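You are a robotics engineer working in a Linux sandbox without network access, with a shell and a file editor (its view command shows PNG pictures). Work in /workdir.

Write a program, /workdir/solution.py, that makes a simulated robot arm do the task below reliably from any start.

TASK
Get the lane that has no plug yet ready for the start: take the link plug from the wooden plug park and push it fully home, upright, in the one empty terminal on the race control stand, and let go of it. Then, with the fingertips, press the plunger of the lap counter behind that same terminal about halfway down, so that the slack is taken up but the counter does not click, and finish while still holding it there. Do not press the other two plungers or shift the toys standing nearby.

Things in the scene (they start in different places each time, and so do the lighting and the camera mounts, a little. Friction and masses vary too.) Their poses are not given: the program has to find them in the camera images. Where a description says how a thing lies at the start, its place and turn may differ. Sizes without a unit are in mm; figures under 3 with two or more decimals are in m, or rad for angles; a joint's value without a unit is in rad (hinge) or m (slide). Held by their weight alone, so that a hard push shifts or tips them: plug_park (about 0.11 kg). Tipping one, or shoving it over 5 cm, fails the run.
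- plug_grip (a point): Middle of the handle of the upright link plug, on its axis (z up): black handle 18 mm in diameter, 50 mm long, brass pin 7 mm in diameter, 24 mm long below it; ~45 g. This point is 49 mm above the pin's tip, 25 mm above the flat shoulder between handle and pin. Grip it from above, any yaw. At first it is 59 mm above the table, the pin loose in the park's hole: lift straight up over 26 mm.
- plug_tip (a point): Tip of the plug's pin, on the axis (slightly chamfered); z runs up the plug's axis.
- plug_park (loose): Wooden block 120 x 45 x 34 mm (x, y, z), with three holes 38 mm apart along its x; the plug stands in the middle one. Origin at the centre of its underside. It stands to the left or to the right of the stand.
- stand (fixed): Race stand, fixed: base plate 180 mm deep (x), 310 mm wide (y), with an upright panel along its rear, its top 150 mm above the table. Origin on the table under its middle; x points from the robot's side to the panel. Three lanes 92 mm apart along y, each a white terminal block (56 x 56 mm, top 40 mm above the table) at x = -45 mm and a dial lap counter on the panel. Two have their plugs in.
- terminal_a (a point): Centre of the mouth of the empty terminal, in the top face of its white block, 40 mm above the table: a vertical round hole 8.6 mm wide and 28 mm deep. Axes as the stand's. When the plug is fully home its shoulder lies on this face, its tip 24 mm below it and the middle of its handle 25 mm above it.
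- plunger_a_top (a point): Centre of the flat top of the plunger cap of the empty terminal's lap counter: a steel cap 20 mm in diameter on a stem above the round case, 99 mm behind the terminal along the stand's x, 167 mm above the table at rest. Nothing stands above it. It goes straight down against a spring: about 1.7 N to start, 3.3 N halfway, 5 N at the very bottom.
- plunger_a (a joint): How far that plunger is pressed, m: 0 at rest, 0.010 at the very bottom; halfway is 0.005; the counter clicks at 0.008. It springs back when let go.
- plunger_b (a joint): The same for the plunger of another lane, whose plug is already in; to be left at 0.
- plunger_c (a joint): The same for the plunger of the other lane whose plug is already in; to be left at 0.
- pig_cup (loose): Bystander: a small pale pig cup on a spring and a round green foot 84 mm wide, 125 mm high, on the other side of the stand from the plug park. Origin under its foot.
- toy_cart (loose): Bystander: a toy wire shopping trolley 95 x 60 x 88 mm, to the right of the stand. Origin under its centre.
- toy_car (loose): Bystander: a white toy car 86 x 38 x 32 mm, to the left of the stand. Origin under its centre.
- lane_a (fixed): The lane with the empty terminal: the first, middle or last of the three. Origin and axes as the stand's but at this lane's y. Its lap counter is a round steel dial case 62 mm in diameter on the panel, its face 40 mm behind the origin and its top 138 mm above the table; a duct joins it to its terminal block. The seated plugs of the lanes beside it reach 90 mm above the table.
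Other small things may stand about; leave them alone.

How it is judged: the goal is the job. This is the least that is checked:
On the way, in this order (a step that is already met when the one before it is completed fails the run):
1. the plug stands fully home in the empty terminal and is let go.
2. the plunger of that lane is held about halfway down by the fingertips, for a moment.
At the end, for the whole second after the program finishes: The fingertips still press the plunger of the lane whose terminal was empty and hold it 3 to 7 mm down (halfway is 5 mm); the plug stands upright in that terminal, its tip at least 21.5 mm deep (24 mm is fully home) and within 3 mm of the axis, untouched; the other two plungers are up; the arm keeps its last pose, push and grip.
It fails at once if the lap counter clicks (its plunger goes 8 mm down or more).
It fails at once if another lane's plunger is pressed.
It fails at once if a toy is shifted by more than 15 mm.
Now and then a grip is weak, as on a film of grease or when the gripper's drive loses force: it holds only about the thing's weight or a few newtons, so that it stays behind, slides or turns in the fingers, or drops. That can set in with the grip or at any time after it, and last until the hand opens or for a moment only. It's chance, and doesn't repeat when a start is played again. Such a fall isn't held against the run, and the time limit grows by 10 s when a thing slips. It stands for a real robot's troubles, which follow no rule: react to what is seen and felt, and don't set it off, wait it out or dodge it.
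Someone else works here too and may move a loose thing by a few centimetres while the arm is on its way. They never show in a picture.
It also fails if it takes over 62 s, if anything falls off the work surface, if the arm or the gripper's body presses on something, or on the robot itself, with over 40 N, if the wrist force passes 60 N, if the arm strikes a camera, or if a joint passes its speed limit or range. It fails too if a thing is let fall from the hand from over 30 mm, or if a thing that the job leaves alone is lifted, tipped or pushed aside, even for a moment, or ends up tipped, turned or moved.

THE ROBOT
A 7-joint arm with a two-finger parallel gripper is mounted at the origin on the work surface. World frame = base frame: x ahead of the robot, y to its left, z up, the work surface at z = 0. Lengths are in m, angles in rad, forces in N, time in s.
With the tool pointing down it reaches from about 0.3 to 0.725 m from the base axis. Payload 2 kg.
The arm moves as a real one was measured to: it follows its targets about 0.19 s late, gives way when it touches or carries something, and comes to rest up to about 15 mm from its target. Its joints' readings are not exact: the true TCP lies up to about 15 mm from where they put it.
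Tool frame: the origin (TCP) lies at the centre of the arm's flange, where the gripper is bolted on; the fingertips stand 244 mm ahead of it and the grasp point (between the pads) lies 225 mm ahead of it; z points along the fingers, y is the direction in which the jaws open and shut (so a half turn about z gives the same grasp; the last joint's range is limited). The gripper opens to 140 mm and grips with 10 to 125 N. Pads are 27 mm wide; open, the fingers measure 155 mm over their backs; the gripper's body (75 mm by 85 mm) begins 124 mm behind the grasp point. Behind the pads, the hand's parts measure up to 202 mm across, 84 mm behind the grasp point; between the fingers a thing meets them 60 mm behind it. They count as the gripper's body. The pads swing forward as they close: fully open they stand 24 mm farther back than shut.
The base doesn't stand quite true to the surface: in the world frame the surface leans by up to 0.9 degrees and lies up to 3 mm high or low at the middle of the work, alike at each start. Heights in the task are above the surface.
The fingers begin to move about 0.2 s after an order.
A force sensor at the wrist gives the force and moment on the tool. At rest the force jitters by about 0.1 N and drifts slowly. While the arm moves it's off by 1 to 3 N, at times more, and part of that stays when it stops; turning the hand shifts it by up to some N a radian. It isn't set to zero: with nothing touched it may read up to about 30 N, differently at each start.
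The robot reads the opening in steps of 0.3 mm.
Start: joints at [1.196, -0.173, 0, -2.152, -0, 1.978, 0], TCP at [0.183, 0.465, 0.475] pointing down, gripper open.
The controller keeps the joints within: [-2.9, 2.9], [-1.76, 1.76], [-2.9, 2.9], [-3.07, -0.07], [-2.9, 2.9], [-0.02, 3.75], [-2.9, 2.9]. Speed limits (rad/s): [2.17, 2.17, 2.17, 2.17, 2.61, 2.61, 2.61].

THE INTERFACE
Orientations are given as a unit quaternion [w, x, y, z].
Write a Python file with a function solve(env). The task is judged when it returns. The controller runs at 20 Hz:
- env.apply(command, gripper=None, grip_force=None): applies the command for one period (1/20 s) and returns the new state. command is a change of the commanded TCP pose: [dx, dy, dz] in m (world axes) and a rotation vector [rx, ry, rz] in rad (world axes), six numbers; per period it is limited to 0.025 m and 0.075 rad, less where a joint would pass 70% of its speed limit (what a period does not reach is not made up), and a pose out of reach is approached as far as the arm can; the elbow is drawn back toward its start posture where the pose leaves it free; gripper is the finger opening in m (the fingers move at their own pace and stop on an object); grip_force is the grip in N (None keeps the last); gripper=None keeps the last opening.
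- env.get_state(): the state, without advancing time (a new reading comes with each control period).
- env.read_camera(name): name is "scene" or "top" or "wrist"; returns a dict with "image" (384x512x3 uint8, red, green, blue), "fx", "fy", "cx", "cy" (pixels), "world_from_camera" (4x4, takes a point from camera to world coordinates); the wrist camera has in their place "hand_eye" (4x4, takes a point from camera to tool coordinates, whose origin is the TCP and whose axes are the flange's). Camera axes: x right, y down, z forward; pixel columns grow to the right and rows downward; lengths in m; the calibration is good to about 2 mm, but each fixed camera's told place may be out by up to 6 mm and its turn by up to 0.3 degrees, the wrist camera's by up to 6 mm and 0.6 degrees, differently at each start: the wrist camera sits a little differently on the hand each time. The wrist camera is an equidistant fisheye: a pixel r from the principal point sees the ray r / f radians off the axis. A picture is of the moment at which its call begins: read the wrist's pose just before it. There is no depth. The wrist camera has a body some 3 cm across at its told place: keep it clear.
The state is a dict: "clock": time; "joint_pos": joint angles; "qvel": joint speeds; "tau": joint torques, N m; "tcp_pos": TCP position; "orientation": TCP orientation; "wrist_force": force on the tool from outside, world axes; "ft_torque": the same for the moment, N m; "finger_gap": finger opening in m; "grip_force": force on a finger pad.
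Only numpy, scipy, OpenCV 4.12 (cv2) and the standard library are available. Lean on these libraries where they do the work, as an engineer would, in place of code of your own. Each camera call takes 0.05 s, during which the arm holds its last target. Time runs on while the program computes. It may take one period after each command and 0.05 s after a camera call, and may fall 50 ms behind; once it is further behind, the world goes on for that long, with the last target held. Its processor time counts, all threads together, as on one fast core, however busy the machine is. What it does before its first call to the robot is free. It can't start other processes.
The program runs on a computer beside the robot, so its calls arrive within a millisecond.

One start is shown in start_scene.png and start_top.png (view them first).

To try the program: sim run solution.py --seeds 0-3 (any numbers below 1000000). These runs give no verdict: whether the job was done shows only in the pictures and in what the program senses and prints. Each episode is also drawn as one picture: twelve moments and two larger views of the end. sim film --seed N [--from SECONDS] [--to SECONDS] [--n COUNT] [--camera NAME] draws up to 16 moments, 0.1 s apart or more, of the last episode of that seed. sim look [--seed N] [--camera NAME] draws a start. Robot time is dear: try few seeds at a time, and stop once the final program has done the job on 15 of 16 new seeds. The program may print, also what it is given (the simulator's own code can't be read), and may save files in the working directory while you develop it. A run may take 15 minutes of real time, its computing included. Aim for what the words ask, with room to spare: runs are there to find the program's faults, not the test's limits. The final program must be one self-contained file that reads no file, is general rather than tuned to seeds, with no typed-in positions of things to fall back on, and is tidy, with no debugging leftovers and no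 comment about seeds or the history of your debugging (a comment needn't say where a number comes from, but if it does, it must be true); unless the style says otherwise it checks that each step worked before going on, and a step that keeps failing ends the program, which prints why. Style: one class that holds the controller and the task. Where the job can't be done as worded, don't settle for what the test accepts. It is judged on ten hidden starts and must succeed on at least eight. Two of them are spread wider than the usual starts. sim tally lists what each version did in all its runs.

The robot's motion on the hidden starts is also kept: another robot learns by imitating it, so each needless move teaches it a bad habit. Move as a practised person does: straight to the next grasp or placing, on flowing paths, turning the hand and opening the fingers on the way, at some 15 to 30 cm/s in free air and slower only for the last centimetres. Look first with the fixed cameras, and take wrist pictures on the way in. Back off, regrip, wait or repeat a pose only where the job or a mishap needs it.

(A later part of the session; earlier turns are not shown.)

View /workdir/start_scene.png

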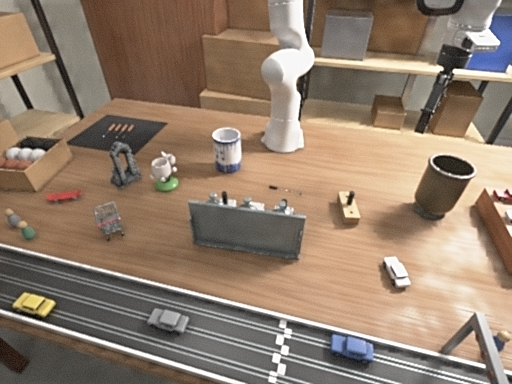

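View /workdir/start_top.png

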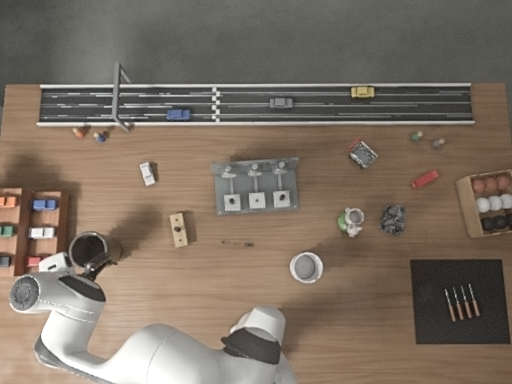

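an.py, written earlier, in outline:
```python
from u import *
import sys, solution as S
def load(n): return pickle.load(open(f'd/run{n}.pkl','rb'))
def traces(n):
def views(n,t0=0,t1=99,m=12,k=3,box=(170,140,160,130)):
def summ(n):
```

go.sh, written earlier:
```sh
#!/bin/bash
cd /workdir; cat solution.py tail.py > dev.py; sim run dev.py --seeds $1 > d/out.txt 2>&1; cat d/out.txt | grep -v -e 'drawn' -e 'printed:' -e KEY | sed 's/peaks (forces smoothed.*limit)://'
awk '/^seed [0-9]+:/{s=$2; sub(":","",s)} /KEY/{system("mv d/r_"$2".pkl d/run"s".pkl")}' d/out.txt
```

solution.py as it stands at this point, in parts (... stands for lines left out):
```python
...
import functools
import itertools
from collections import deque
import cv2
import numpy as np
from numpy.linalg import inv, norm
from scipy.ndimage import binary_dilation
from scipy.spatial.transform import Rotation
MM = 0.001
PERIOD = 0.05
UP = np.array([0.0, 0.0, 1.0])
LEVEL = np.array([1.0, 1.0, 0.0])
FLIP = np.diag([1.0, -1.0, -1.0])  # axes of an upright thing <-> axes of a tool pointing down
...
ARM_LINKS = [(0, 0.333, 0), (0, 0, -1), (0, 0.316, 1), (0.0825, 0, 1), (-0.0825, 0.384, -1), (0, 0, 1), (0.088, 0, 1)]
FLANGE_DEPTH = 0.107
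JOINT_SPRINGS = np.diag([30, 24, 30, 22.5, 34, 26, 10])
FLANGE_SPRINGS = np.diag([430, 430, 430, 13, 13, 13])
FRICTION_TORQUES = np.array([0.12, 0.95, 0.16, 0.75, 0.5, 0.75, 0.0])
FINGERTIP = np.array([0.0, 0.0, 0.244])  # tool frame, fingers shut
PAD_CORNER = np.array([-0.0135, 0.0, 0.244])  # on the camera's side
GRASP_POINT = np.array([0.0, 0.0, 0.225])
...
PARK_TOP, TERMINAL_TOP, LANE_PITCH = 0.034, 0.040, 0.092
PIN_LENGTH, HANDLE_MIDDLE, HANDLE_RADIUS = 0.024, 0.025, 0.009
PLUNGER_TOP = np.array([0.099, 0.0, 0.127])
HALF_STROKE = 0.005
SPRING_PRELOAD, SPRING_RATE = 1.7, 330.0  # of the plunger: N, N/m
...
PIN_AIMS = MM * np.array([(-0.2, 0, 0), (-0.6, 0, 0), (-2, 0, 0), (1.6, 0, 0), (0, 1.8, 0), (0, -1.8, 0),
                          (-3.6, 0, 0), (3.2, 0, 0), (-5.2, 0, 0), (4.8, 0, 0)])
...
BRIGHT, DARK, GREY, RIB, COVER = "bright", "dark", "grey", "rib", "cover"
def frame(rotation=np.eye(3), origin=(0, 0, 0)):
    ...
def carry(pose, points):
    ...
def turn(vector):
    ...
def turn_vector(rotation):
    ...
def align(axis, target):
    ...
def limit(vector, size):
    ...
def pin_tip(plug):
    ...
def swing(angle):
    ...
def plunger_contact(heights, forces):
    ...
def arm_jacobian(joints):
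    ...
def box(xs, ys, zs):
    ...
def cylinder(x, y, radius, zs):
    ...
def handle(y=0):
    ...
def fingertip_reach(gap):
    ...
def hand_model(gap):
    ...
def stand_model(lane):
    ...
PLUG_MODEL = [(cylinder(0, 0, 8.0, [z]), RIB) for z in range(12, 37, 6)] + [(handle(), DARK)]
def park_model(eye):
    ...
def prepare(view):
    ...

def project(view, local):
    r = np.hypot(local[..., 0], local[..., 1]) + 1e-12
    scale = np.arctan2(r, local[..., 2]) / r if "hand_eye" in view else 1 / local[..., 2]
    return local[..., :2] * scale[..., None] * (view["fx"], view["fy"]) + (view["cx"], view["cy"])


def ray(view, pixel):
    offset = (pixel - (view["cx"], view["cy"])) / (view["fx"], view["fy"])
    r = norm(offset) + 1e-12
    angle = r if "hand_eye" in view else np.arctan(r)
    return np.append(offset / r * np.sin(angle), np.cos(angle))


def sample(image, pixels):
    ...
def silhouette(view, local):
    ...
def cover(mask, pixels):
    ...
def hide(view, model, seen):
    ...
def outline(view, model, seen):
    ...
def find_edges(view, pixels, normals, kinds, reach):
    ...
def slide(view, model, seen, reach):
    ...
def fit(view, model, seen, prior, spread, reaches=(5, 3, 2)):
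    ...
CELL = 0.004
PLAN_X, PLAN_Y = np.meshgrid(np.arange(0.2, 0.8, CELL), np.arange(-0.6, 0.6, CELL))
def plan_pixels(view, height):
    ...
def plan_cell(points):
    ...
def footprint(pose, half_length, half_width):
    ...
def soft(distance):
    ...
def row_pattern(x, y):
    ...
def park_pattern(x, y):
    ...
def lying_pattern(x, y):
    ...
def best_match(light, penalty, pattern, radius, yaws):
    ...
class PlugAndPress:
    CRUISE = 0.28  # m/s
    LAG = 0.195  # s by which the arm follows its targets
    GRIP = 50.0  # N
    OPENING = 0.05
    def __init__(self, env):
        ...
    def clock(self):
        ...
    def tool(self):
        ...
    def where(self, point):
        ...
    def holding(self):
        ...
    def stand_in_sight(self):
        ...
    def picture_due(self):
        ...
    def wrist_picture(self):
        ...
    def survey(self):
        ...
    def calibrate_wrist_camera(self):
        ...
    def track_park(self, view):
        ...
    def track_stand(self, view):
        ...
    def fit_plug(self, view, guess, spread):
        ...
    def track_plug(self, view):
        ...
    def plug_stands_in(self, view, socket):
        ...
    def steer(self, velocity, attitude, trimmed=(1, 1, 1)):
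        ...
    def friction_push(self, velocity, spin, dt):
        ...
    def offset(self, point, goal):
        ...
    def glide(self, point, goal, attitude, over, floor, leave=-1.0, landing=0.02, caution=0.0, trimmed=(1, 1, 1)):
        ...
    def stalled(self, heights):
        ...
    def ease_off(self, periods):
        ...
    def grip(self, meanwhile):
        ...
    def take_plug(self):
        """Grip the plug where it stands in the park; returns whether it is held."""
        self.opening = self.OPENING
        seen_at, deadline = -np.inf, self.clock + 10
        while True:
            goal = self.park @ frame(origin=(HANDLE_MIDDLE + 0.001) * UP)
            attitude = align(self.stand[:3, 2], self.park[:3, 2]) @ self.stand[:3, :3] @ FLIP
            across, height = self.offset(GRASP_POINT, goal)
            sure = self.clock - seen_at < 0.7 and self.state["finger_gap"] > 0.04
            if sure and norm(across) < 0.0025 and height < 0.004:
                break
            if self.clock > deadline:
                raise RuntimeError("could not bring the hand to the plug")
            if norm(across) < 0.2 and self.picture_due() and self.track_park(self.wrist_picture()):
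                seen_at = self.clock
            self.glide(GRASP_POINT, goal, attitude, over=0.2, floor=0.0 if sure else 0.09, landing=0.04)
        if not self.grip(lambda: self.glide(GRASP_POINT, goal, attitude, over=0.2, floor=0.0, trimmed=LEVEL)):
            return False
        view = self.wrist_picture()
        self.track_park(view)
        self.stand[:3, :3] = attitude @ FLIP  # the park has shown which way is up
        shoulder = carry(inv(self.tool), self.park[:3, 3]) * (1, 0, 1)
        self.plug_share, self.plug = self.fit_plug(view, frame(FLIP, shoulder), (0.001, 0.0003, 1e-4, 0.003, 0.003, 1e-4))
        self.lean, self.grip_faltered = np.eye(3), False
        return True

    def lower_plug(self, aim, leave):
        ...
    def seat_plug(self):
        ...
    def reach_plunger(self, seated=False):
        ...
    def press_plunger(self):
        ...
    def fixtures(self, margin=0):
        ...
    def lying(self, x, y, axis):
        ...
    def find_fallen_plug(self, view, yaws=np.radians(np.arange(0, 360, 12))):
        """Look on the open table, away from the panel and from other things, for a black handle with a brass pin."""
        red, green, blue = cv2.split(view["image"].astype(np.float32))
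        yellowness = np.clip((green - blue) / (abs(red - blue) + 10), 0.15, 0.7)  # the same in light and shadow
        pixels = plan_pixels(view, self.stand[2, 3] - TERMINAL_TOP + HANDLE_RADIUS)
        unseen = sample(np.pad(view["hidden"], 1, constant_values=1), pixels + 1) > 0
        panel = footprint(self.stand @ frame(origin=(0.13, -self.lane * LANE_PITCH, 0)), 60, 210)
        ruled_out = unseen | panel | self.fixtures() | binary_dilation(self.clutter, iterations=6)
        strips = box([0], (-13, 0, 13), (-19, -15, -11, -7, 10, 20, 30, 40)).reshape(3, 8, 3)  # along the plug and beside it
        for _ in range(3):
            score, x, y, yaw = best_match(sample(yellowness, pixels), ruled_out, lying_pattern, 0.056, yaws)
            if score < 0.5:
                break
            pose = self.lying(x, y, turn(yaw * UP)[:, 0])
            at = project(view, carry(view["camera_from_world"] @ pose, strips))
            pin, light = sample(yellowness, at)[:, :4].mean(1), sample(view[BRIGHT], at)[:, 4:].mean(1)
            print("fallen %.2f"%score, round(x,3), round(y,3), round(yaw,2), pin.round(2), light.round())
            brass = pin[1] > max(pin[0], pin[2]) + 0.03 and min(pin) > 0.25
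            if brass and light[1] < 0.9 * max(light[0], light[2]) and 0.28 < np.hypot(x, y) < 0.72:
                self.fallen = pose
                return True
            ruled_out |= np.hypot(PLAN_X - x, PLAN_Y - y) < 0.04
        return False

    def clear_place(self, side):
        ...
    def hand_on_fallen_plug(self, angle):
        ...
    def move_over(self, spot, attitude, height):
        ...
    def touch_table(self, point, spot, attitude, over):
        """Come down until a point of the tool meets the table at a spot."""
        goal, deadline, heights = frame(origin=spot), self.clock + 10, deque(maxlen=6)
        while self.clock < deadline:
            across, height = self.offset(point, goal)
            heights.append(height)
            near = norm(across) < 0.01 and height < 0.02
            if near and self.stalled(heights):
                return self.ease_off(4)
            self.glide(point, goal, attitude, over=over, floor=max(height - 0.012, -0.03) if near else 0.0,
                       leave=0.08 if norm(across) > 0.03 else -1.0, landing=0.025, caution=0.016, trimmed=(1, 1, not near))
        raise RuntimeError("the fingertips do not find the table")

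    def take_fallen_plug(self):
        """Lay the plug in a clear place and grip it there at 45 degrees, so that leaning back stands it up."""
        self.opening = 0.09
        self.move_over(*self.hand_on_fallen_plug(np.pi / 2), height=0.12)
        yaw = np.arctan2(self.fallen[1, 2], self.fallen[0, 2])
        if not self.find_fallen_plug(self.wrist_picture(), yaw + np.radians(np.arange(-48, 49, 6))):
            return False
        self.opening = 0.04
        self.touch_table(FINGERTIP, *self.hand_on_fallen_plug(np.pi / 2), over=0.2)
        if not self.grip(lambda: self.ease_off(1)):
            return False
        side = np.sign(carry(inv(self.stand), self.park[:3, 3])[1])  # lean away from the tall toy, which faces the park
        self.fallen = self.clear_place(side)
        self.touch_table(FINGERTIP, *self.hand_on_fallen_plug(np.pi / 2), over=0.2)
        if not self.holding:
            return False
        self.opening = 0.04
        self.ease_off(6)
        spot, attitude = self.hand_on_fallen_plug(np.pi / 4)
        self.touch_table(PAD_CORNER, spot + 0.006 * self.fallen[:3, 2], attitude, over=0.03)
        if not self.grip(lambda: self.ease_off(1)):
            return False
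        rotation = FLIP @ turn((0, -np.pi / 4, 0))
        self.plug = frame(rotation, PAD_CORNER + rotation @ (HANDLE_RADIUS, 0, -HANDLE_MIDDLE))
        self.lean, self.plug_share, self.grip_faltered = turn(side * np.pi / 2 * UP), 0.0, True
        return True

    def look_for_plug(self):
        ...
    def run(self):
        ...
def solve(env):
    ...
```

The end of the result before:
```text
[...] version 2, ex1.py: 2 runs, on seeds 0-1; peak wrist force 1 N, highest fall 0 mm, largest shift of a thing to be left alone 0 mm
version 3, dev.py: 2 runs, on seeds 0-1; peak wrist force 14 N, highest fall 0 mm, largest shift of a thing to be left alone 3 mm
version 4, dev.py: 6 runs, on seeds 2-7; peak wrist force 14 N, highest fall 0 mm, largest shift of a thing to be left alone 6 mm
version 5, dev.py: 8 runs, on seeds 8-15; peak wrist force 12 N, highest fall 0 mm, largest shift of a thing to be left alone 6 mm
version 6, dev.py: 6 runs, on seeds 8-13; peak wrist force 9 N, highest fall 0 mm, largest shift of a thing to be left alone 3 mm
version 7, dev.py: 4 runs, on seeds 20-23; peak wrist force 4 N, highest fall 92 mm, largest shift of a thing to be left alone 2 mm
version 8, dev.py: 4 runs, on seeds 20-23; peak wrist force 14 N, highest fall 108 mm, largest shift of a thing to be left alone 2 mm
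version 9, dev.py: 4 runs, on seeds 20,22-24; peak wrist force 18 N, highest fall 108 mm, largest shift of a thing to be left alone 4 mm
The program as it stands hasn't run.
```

```bash
cd /workdir && python3 - <<'E'
s=open('solution.py').read()
def rep(a,b):
    global s
    assert s.count(a)==1,a
    s=s.replace(a,b)
rep('''            print("fallen %.2f"%score, round(x,3), round(y,3), round(yaw,2), pin.round(2), light.round())\n''','')
rep('''    r = norm(offset) + 1e-12
    angle = r if "hand_eye" in view else np.arctan(r)
    return np.append(offset / r * np.sin(angle), np.cos(angle))''','''    angle = norm(offset) + 1e-12
    return np.append(offset / angle * np.sin(angle), np.cos(angle))''')
rep('''def ray(view, pixel):
''','''def ray(view, pixel):
    """The direction in which a pixel of the wrist camera looks."""
''')
rep('''        self.plug_share, self.plug = self.fit_plug(view, frame(FLIP, shoulder), (0.001, 0.0003, 1e-4, 0.003, 0.003, 1e-4))
''','''        spread = (0.001, 0.0003, 1e-4, 0.003, 0.003, 1e-4)
        self.plug_share, self.plug = self.fit_plug(view, frame(FLIP, shoulder), spread)
''')
rep('''        strips = box([0], (-13, 0, 13), (-19, -15, -11, -7, 10, 20, 30, 40)).reshape(3, 8, 3)  # along the plug and beside it
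''','''        # Points along the pin and the handle, and along a strip on either side of them.
        strips = box([0], (-13, 0, 13), (-19, -15, -11, -7, 10, 20, 30, 40)).reshape(3, 8, 3)
''')
rep('''        side = np.sign(carry(inv(self.stand), self.park[:3, 3])[1])  # lean away from the tall toy, which faces the park
''','''        # The hand will lean to the park's side of the stand, since the tall pig cup stands on the other.
        side = np.sign(carry(inv(self.stand), self.park[:3, 3])[1])
''')
rep('''                       leave=0.08 if norm(across) > 0.03 else -1.0, landing=0.025, caution=0.016, trimmed=(1, 1, not near))''','''                       leave=0.08 if norm(across) > 0.03 else -1.0, landing=0.025, caution=0.016,
                       trimmed=(1, 1, not near))''')
open('solution.py','w').write(s)
E
awk 'length>120{print FILENAME": "FNR}' solution.py; cat d/out.txt | head -40; ./go.sh 30-33; python3 -c "
from an import *
for n in range(30,34): summ(n)"
```

```text
seed 20: ran (19.52 s, 0.28 s of it while the program computed)
  peaks (forces smoothed over 0.04 s; joint_speed as a share of its limit): {'wrist_N': 7.96, 'joint_speed': 0.36}
  printed:
    The plug is neither held nor home; looking for it.
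    Plug seated; plunger 4.8 mm down against 3.2 N
    KEY 268080
seed 22: ran (37.08 s, 1.23 s of it while the program computed)
  peaks (forces smoothed over 0.04 s; joint_speed as a share of its limit): {'wrist_N': 12.92, 'joint_speed': 0.54}
  printed:
    The plug is neither held nor home; looking for it.
    fallen 0.63007635 0.49200000000000027 -0.09599999999999953 1.4660765716752369
    fallen 0.6902023 0.49200000000000027 -0.09599999999999953 1.4660765716752369
    fallen 0.7718957 0.49200000000000027 -0.09599999999999953 1.4657314169452247
    The pin stopped short of home; lifting it to try again.
    The pin stopped short of home; lifting it to try again.
    The pin stopped short of home; lifting it to try again.
    Plug seated; plunger 5.5 mm down against 3.2 N
    KEY 240453
seed 23: ran (28.67 s, 1.02 s of it while the program computed)
  peaks (forces smoothed over 0.04 s; joint_speed as a share of its limit): {'wrist_N': 14.23, 'joint_speed': 0.58}
  printed:
    The plug is neither held nor home; looking for it.
    fallen 0.8042258 0.45600000000000024 0.08000000000000063 4.60766922526503
    fallen 0.8041692 0.4160000000000002 0.08800000000000063 -1.780715552437117
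    Plug seated; plunger 5.1 mm down against 3.0 N
    KEY 258396
seed 24: ran (36.48 s, 1.78 s of it while the program computed)
  peaks (forces smoothed over 0.04 s; joint_speed as a share of its limit): {'wrist_N': 17.55, 'joint_speed': 0.5}
  printed:
    The plug is neither held nor home; looking for it.
    fallen 0.76788646 0.7040000000000004 0.34800000000000086 4.60766922526503
    fallen 0.72286737 0.6360000000000003 0.30800000000000083 4.60766922526503
    fallen 0.41573697 0.4160000000000002 0.2720000000000008 -2.513685322372223
    The plug is neither held nor home; looking for it.
    fallen 0.6043755 0.3160000000000001 0.42800000000000094 0.6283185307179586
    fallen 0.7268128 0.5840000000000003 -0.20399999999999963 1.6755160819145565
    fallen 0.6871365 0.3920000000000002 -0.07599999999999951 1.4657618870426183
    Stopped: could not bring the plug to the terminal
    KEY 257836
seed 20 drawn, picture: /workdir/pics/film_44_20.png
seed 30: ran (13.87 s, 0.27 s of it while the program computed)
   {'wrist_N': 8.0, 'joint_speed': 0.3}
    Plug seated; plunger 4.9 mm down against 3.2 N
seed 31: ran (15.63 s, 0.33 s of it while the program computed)
   {'wrist_N': 7.16, 'joint_speed': 0.43}
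    Plug seated; plunger 4.9 mm down against 3.5 N
seed 32: ran (12.97 s, 0.27 s of it while the program computed)
   {'wrist_N': 7.99, 'joint_speed': 0.3}
    Plug seated; plunger 4.9 mm down against 3.2 N
seed 33: ran (16.88 s, 0.23 s of it while the program computed)
   {'wrist_N': 6.95, 'joint_speed': 0.33}
    The plug is neither held nor home; looking for it.
    Plug seated; plunger 4.8 mm down against 3.4 N
4 run
30 T=12.3 entry [-0.68 -0.08] rimF 1.0 home [  0.6    0.1  -23.29] plugz 252.0..252.0 gripF 49 parkshift 16 _park 0.70/0.86 stand 0.62/0.86 ds_in 0.80/0.80 pl [-0.2  0.2 -3.2] min -3.2
31 T=14.0 entry [-0.23  0.4 ] rimF 0.3 home [  0.82  -0.15 -22.76] plugz 251.7..251.7 gripF 49 parkshift 16 _park 0.79/0.85 stand 0.70/0.76 ds_in 0.89/0.89 pl [-2.1 -0.6 -4.3] min -4.3
32 T=11.4 entry [-0.54  0.03] rimF 1.1 home [ -0.18   0.1  -22.3 ] plugz 251.4..251.4 gripF 49 parkshift 15 _park 0.56/0.84 stand 0.57/0.79 ds_in 0.82/0.82 pl [-0.3  0.3 -2.6] min -2.6
33 T=15.3 entry [-0.32 -0.16] rimF 1.1 home [ -0.27  -0.33 -22.82] plugz 251.6..255.8 gripF 0 parkshift 11 _park 0.77/0.81 stand 0.86/0.91 ds_in 0.00/0.66 pl [ 0.5  0.5 -3.3] min -3.3
```

```bash
cd /workdir && python3 -c "
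from an import *
cv2.imwrite('pics/t.png',traces(33))
out=[]
for n in range(30,34):
    L=load(n);st=[s for s in L['steps'] if 'plunger' in s['ph'][0]][-55:]
    h=np.array([S.carry(inv(s['stand'])@tool(s),S.FINGERTIP)-S.PLUNGER_TOP for s in st])[:,2]*1e3;F=np.array([s['wrist_force'][2] for s in st]);t=np.array([s['clock'] for s in st])
    out.append(plot(t,np.c_[h,F-np.median(F[-35:-25])],'h,F %d'%n,(-6,8),H=250))
cv2.imwrite('pics/p.png',np.vstack(out))
"; grep drawn d/out.txt
```

View /workdir/pics/t.png

View /workdir/pics/p.png

```text
seed 30 drawn, picture: /workdir/pics/film_48_30.png
seed 31 drawn, picture: /workdir/pics/film_48_31.png
seed 32 drawn, picture: /workdir/pics/film_48_32.png
seed 33 drawn, picture: /workdir/pics/film_48_33.png
```

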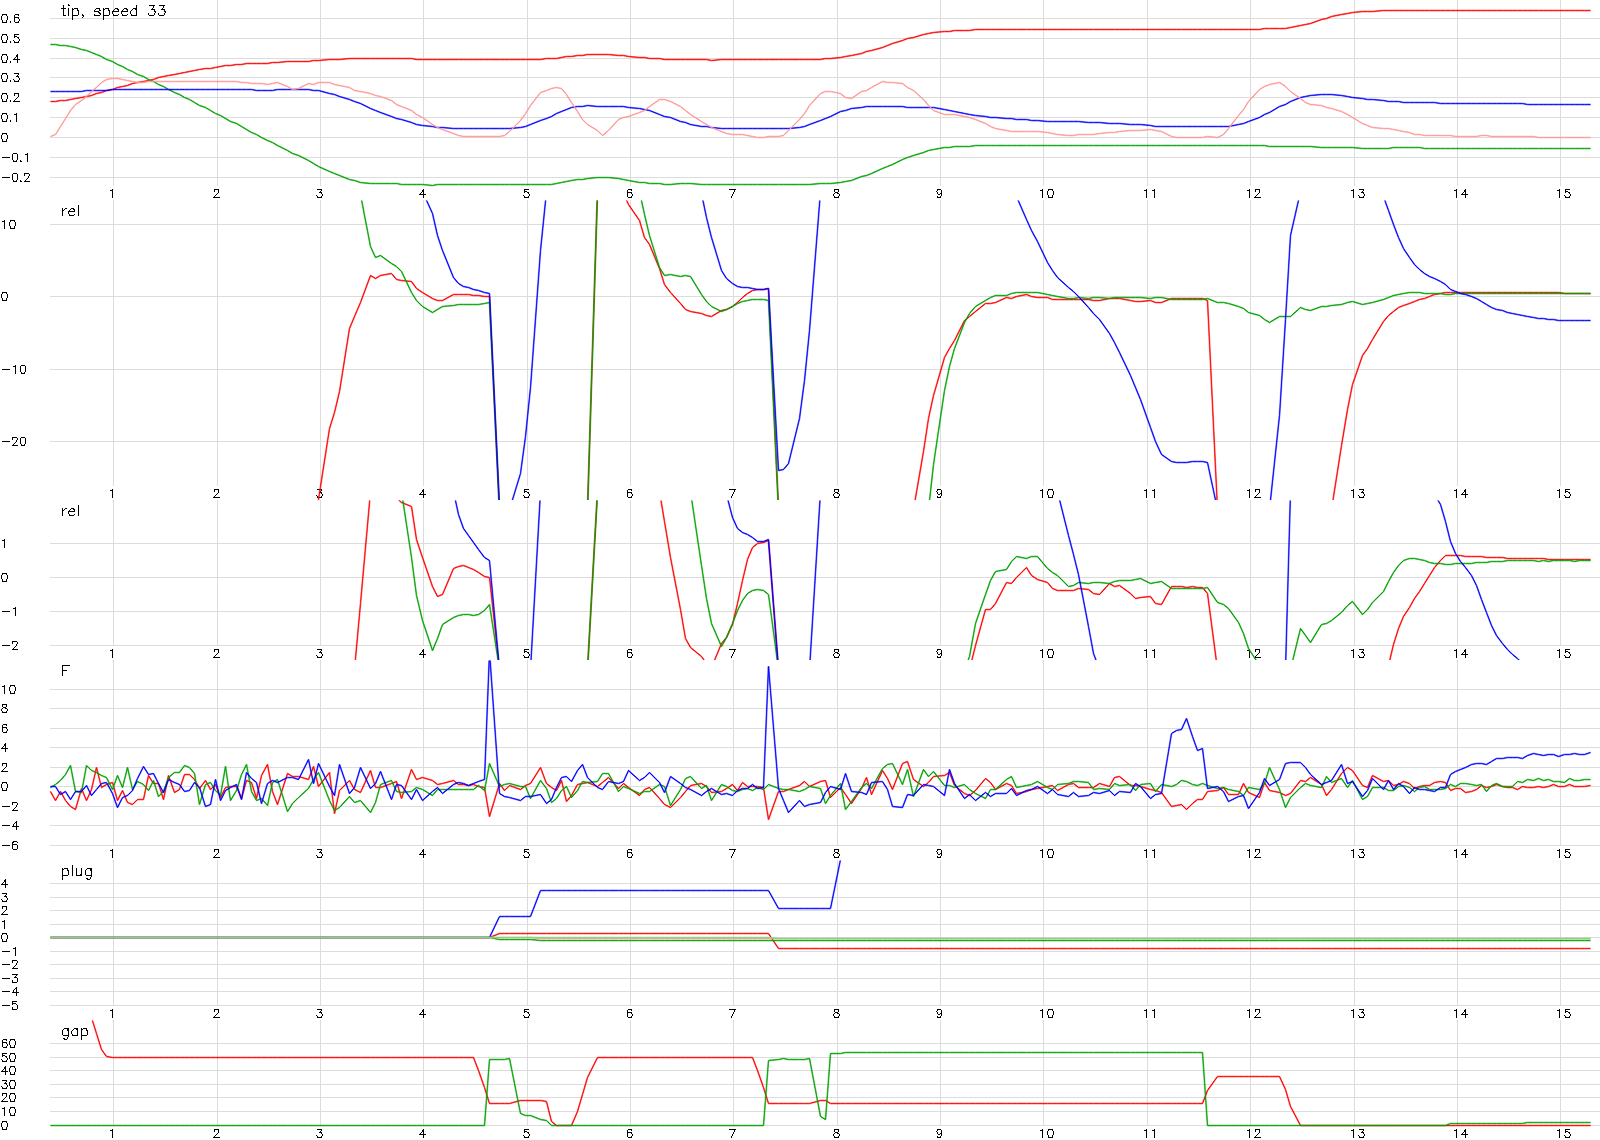

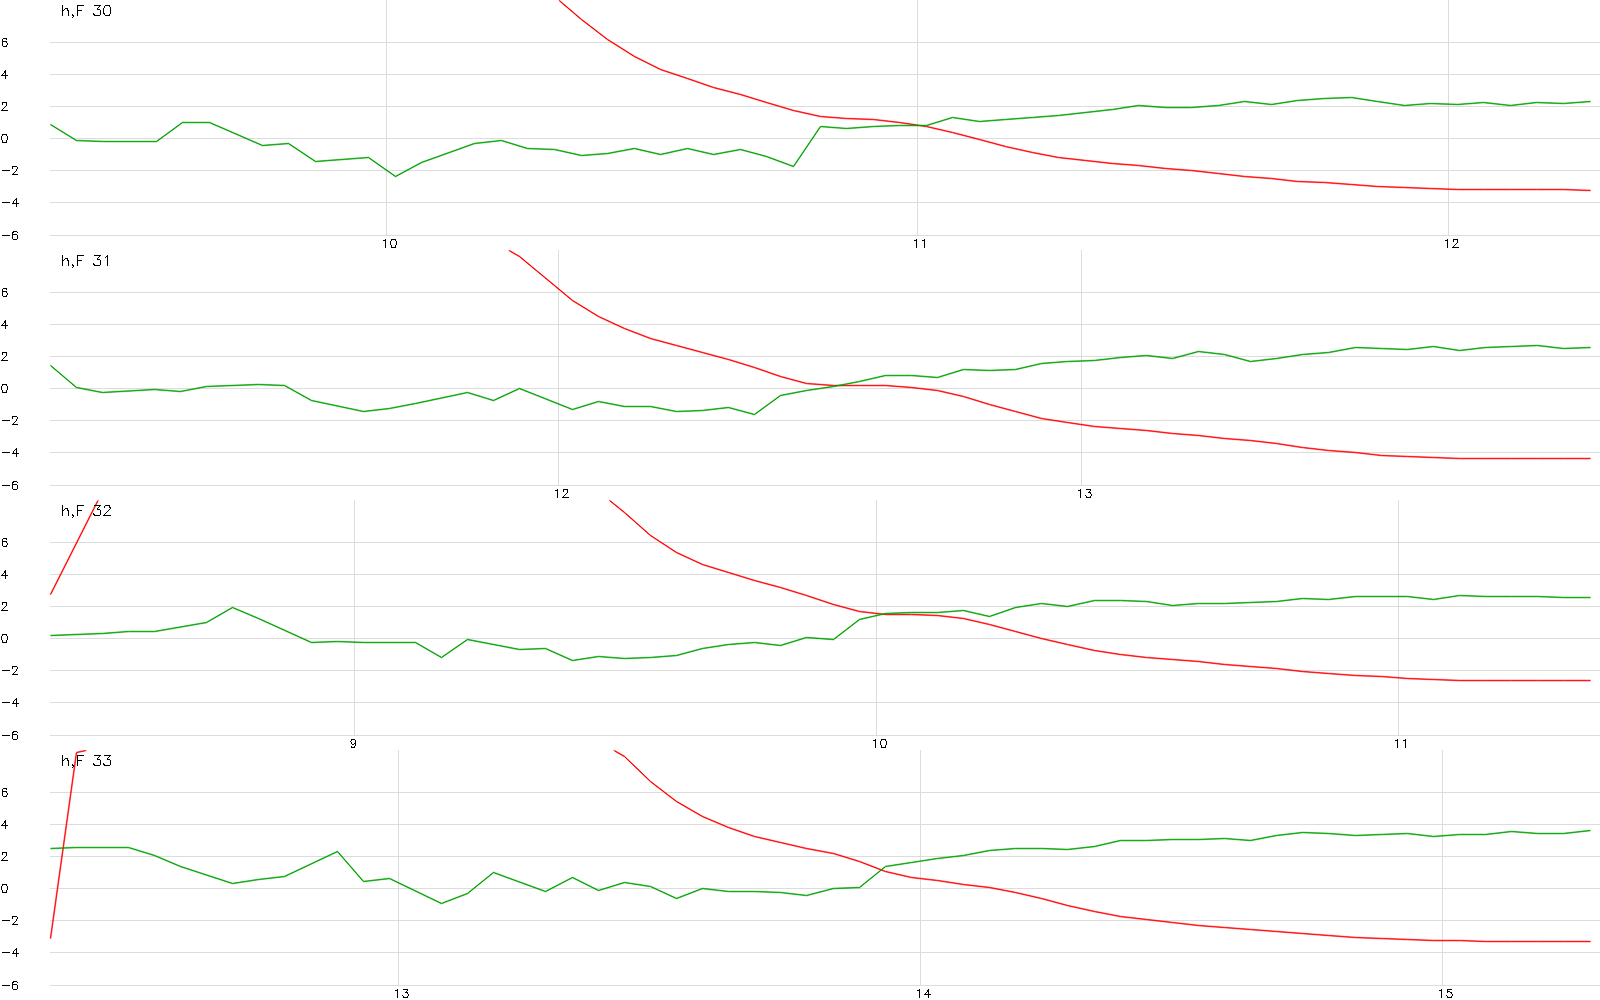

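```bash
cd /workdir && ./go.sh 22,24,25 dcfg.py drop.py; grep drawn d/out.txt; python3 -c "
from an import *
for n in (22,24,25): summ(n)"; sim tally | tail -3
```

```text
seed 22: ran (36.0 s, 1.1 s of it while the program computed)
   {'wrist_N': 12.63, 'joint_speed': 0.54}
    The plug is neither held nor home; looking for it.
    The pin stopped short of home; lifting it to try again.
    The pin stopped short of home; lifting it to try again.
    The pin stopped short of home; lifting it to try again.
    Plug seated; plunger 5.2 mm down against 3.4 N
seed 24: ran (13.29 s, 2.89 s of it while the program computed)
   {'wrist_N': 3.17, 'joint_speed': 0.37}
    The plug is neither held nor home; looking for it.
    Stopped: the plug slipped from the hand and is not to be seen where it can be gripped
seed 25: ran (35.83 s, 1.08 s of it while the program computed)
   {'wrist_N': 15.9, 'joint_speed': 0.52}
    The plug is neither held nor home; looking for it.
    The pin stopped short of home; lifting it to try again.
    The pin stopped short of home; lifting it to try again.
    The pin stopped short of home; lifting it to try again.
    Plug seated; plunger 5.3 mm down against 3.5 N
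3 run
seed 22 drawn, picture: /workdir/pics/film_51_22.png
seed 24 drawn, picture: /workdir/pics/film_51_24.png
seed 25 drawn, picture: /workdir/pics/film_51_25.png
22 T=34.3 entry [-0.38 -1.37] rimF 6.1 home [  0.74  -1.56 -22.29] plugz 251.6..254.6 gripF 0 parkshift 6 _park 0.54/0.83 stand 0.00/0.88 ds_in 0.28/0.59 pl [-2.7 -1.8 -2.3] min -2.3
24 T=10.9 entry [ -81.48 -350.06] rimF -1.0 home [ -45.53 -124.29   66.33] plugz 253.0..285.2 gripF 0 parkshift 19 _park 0.54/0.80 stand 0.80/0.83 ds_in 0.16/0.22
25 T=34.2 entry [-0.87 -1.3 ] rimF 6.5 home [  0.44  -1.17 -24.1 ] plugz 252.7..253.3 gripF 0 parkshift 12 _park 0.54/0.85 stand 0.54/0.88 ds_in 0.19/0.52 pl [-2.  -1.5 -3. ] min -3.0
version 10, dev.py: 4 runs, on seeds 30-33; peak wrist force 8 N, highest fall 4 mm, largest shift of a thing to be left alone 3 mm
version 11, dev.py: 3 runs, on seeds 22,24-25; peak wrist force 16 N, highest fall 95 mm, largest shift of a thing to be left alone 1 mm
The program as it stands hasn't run.
```

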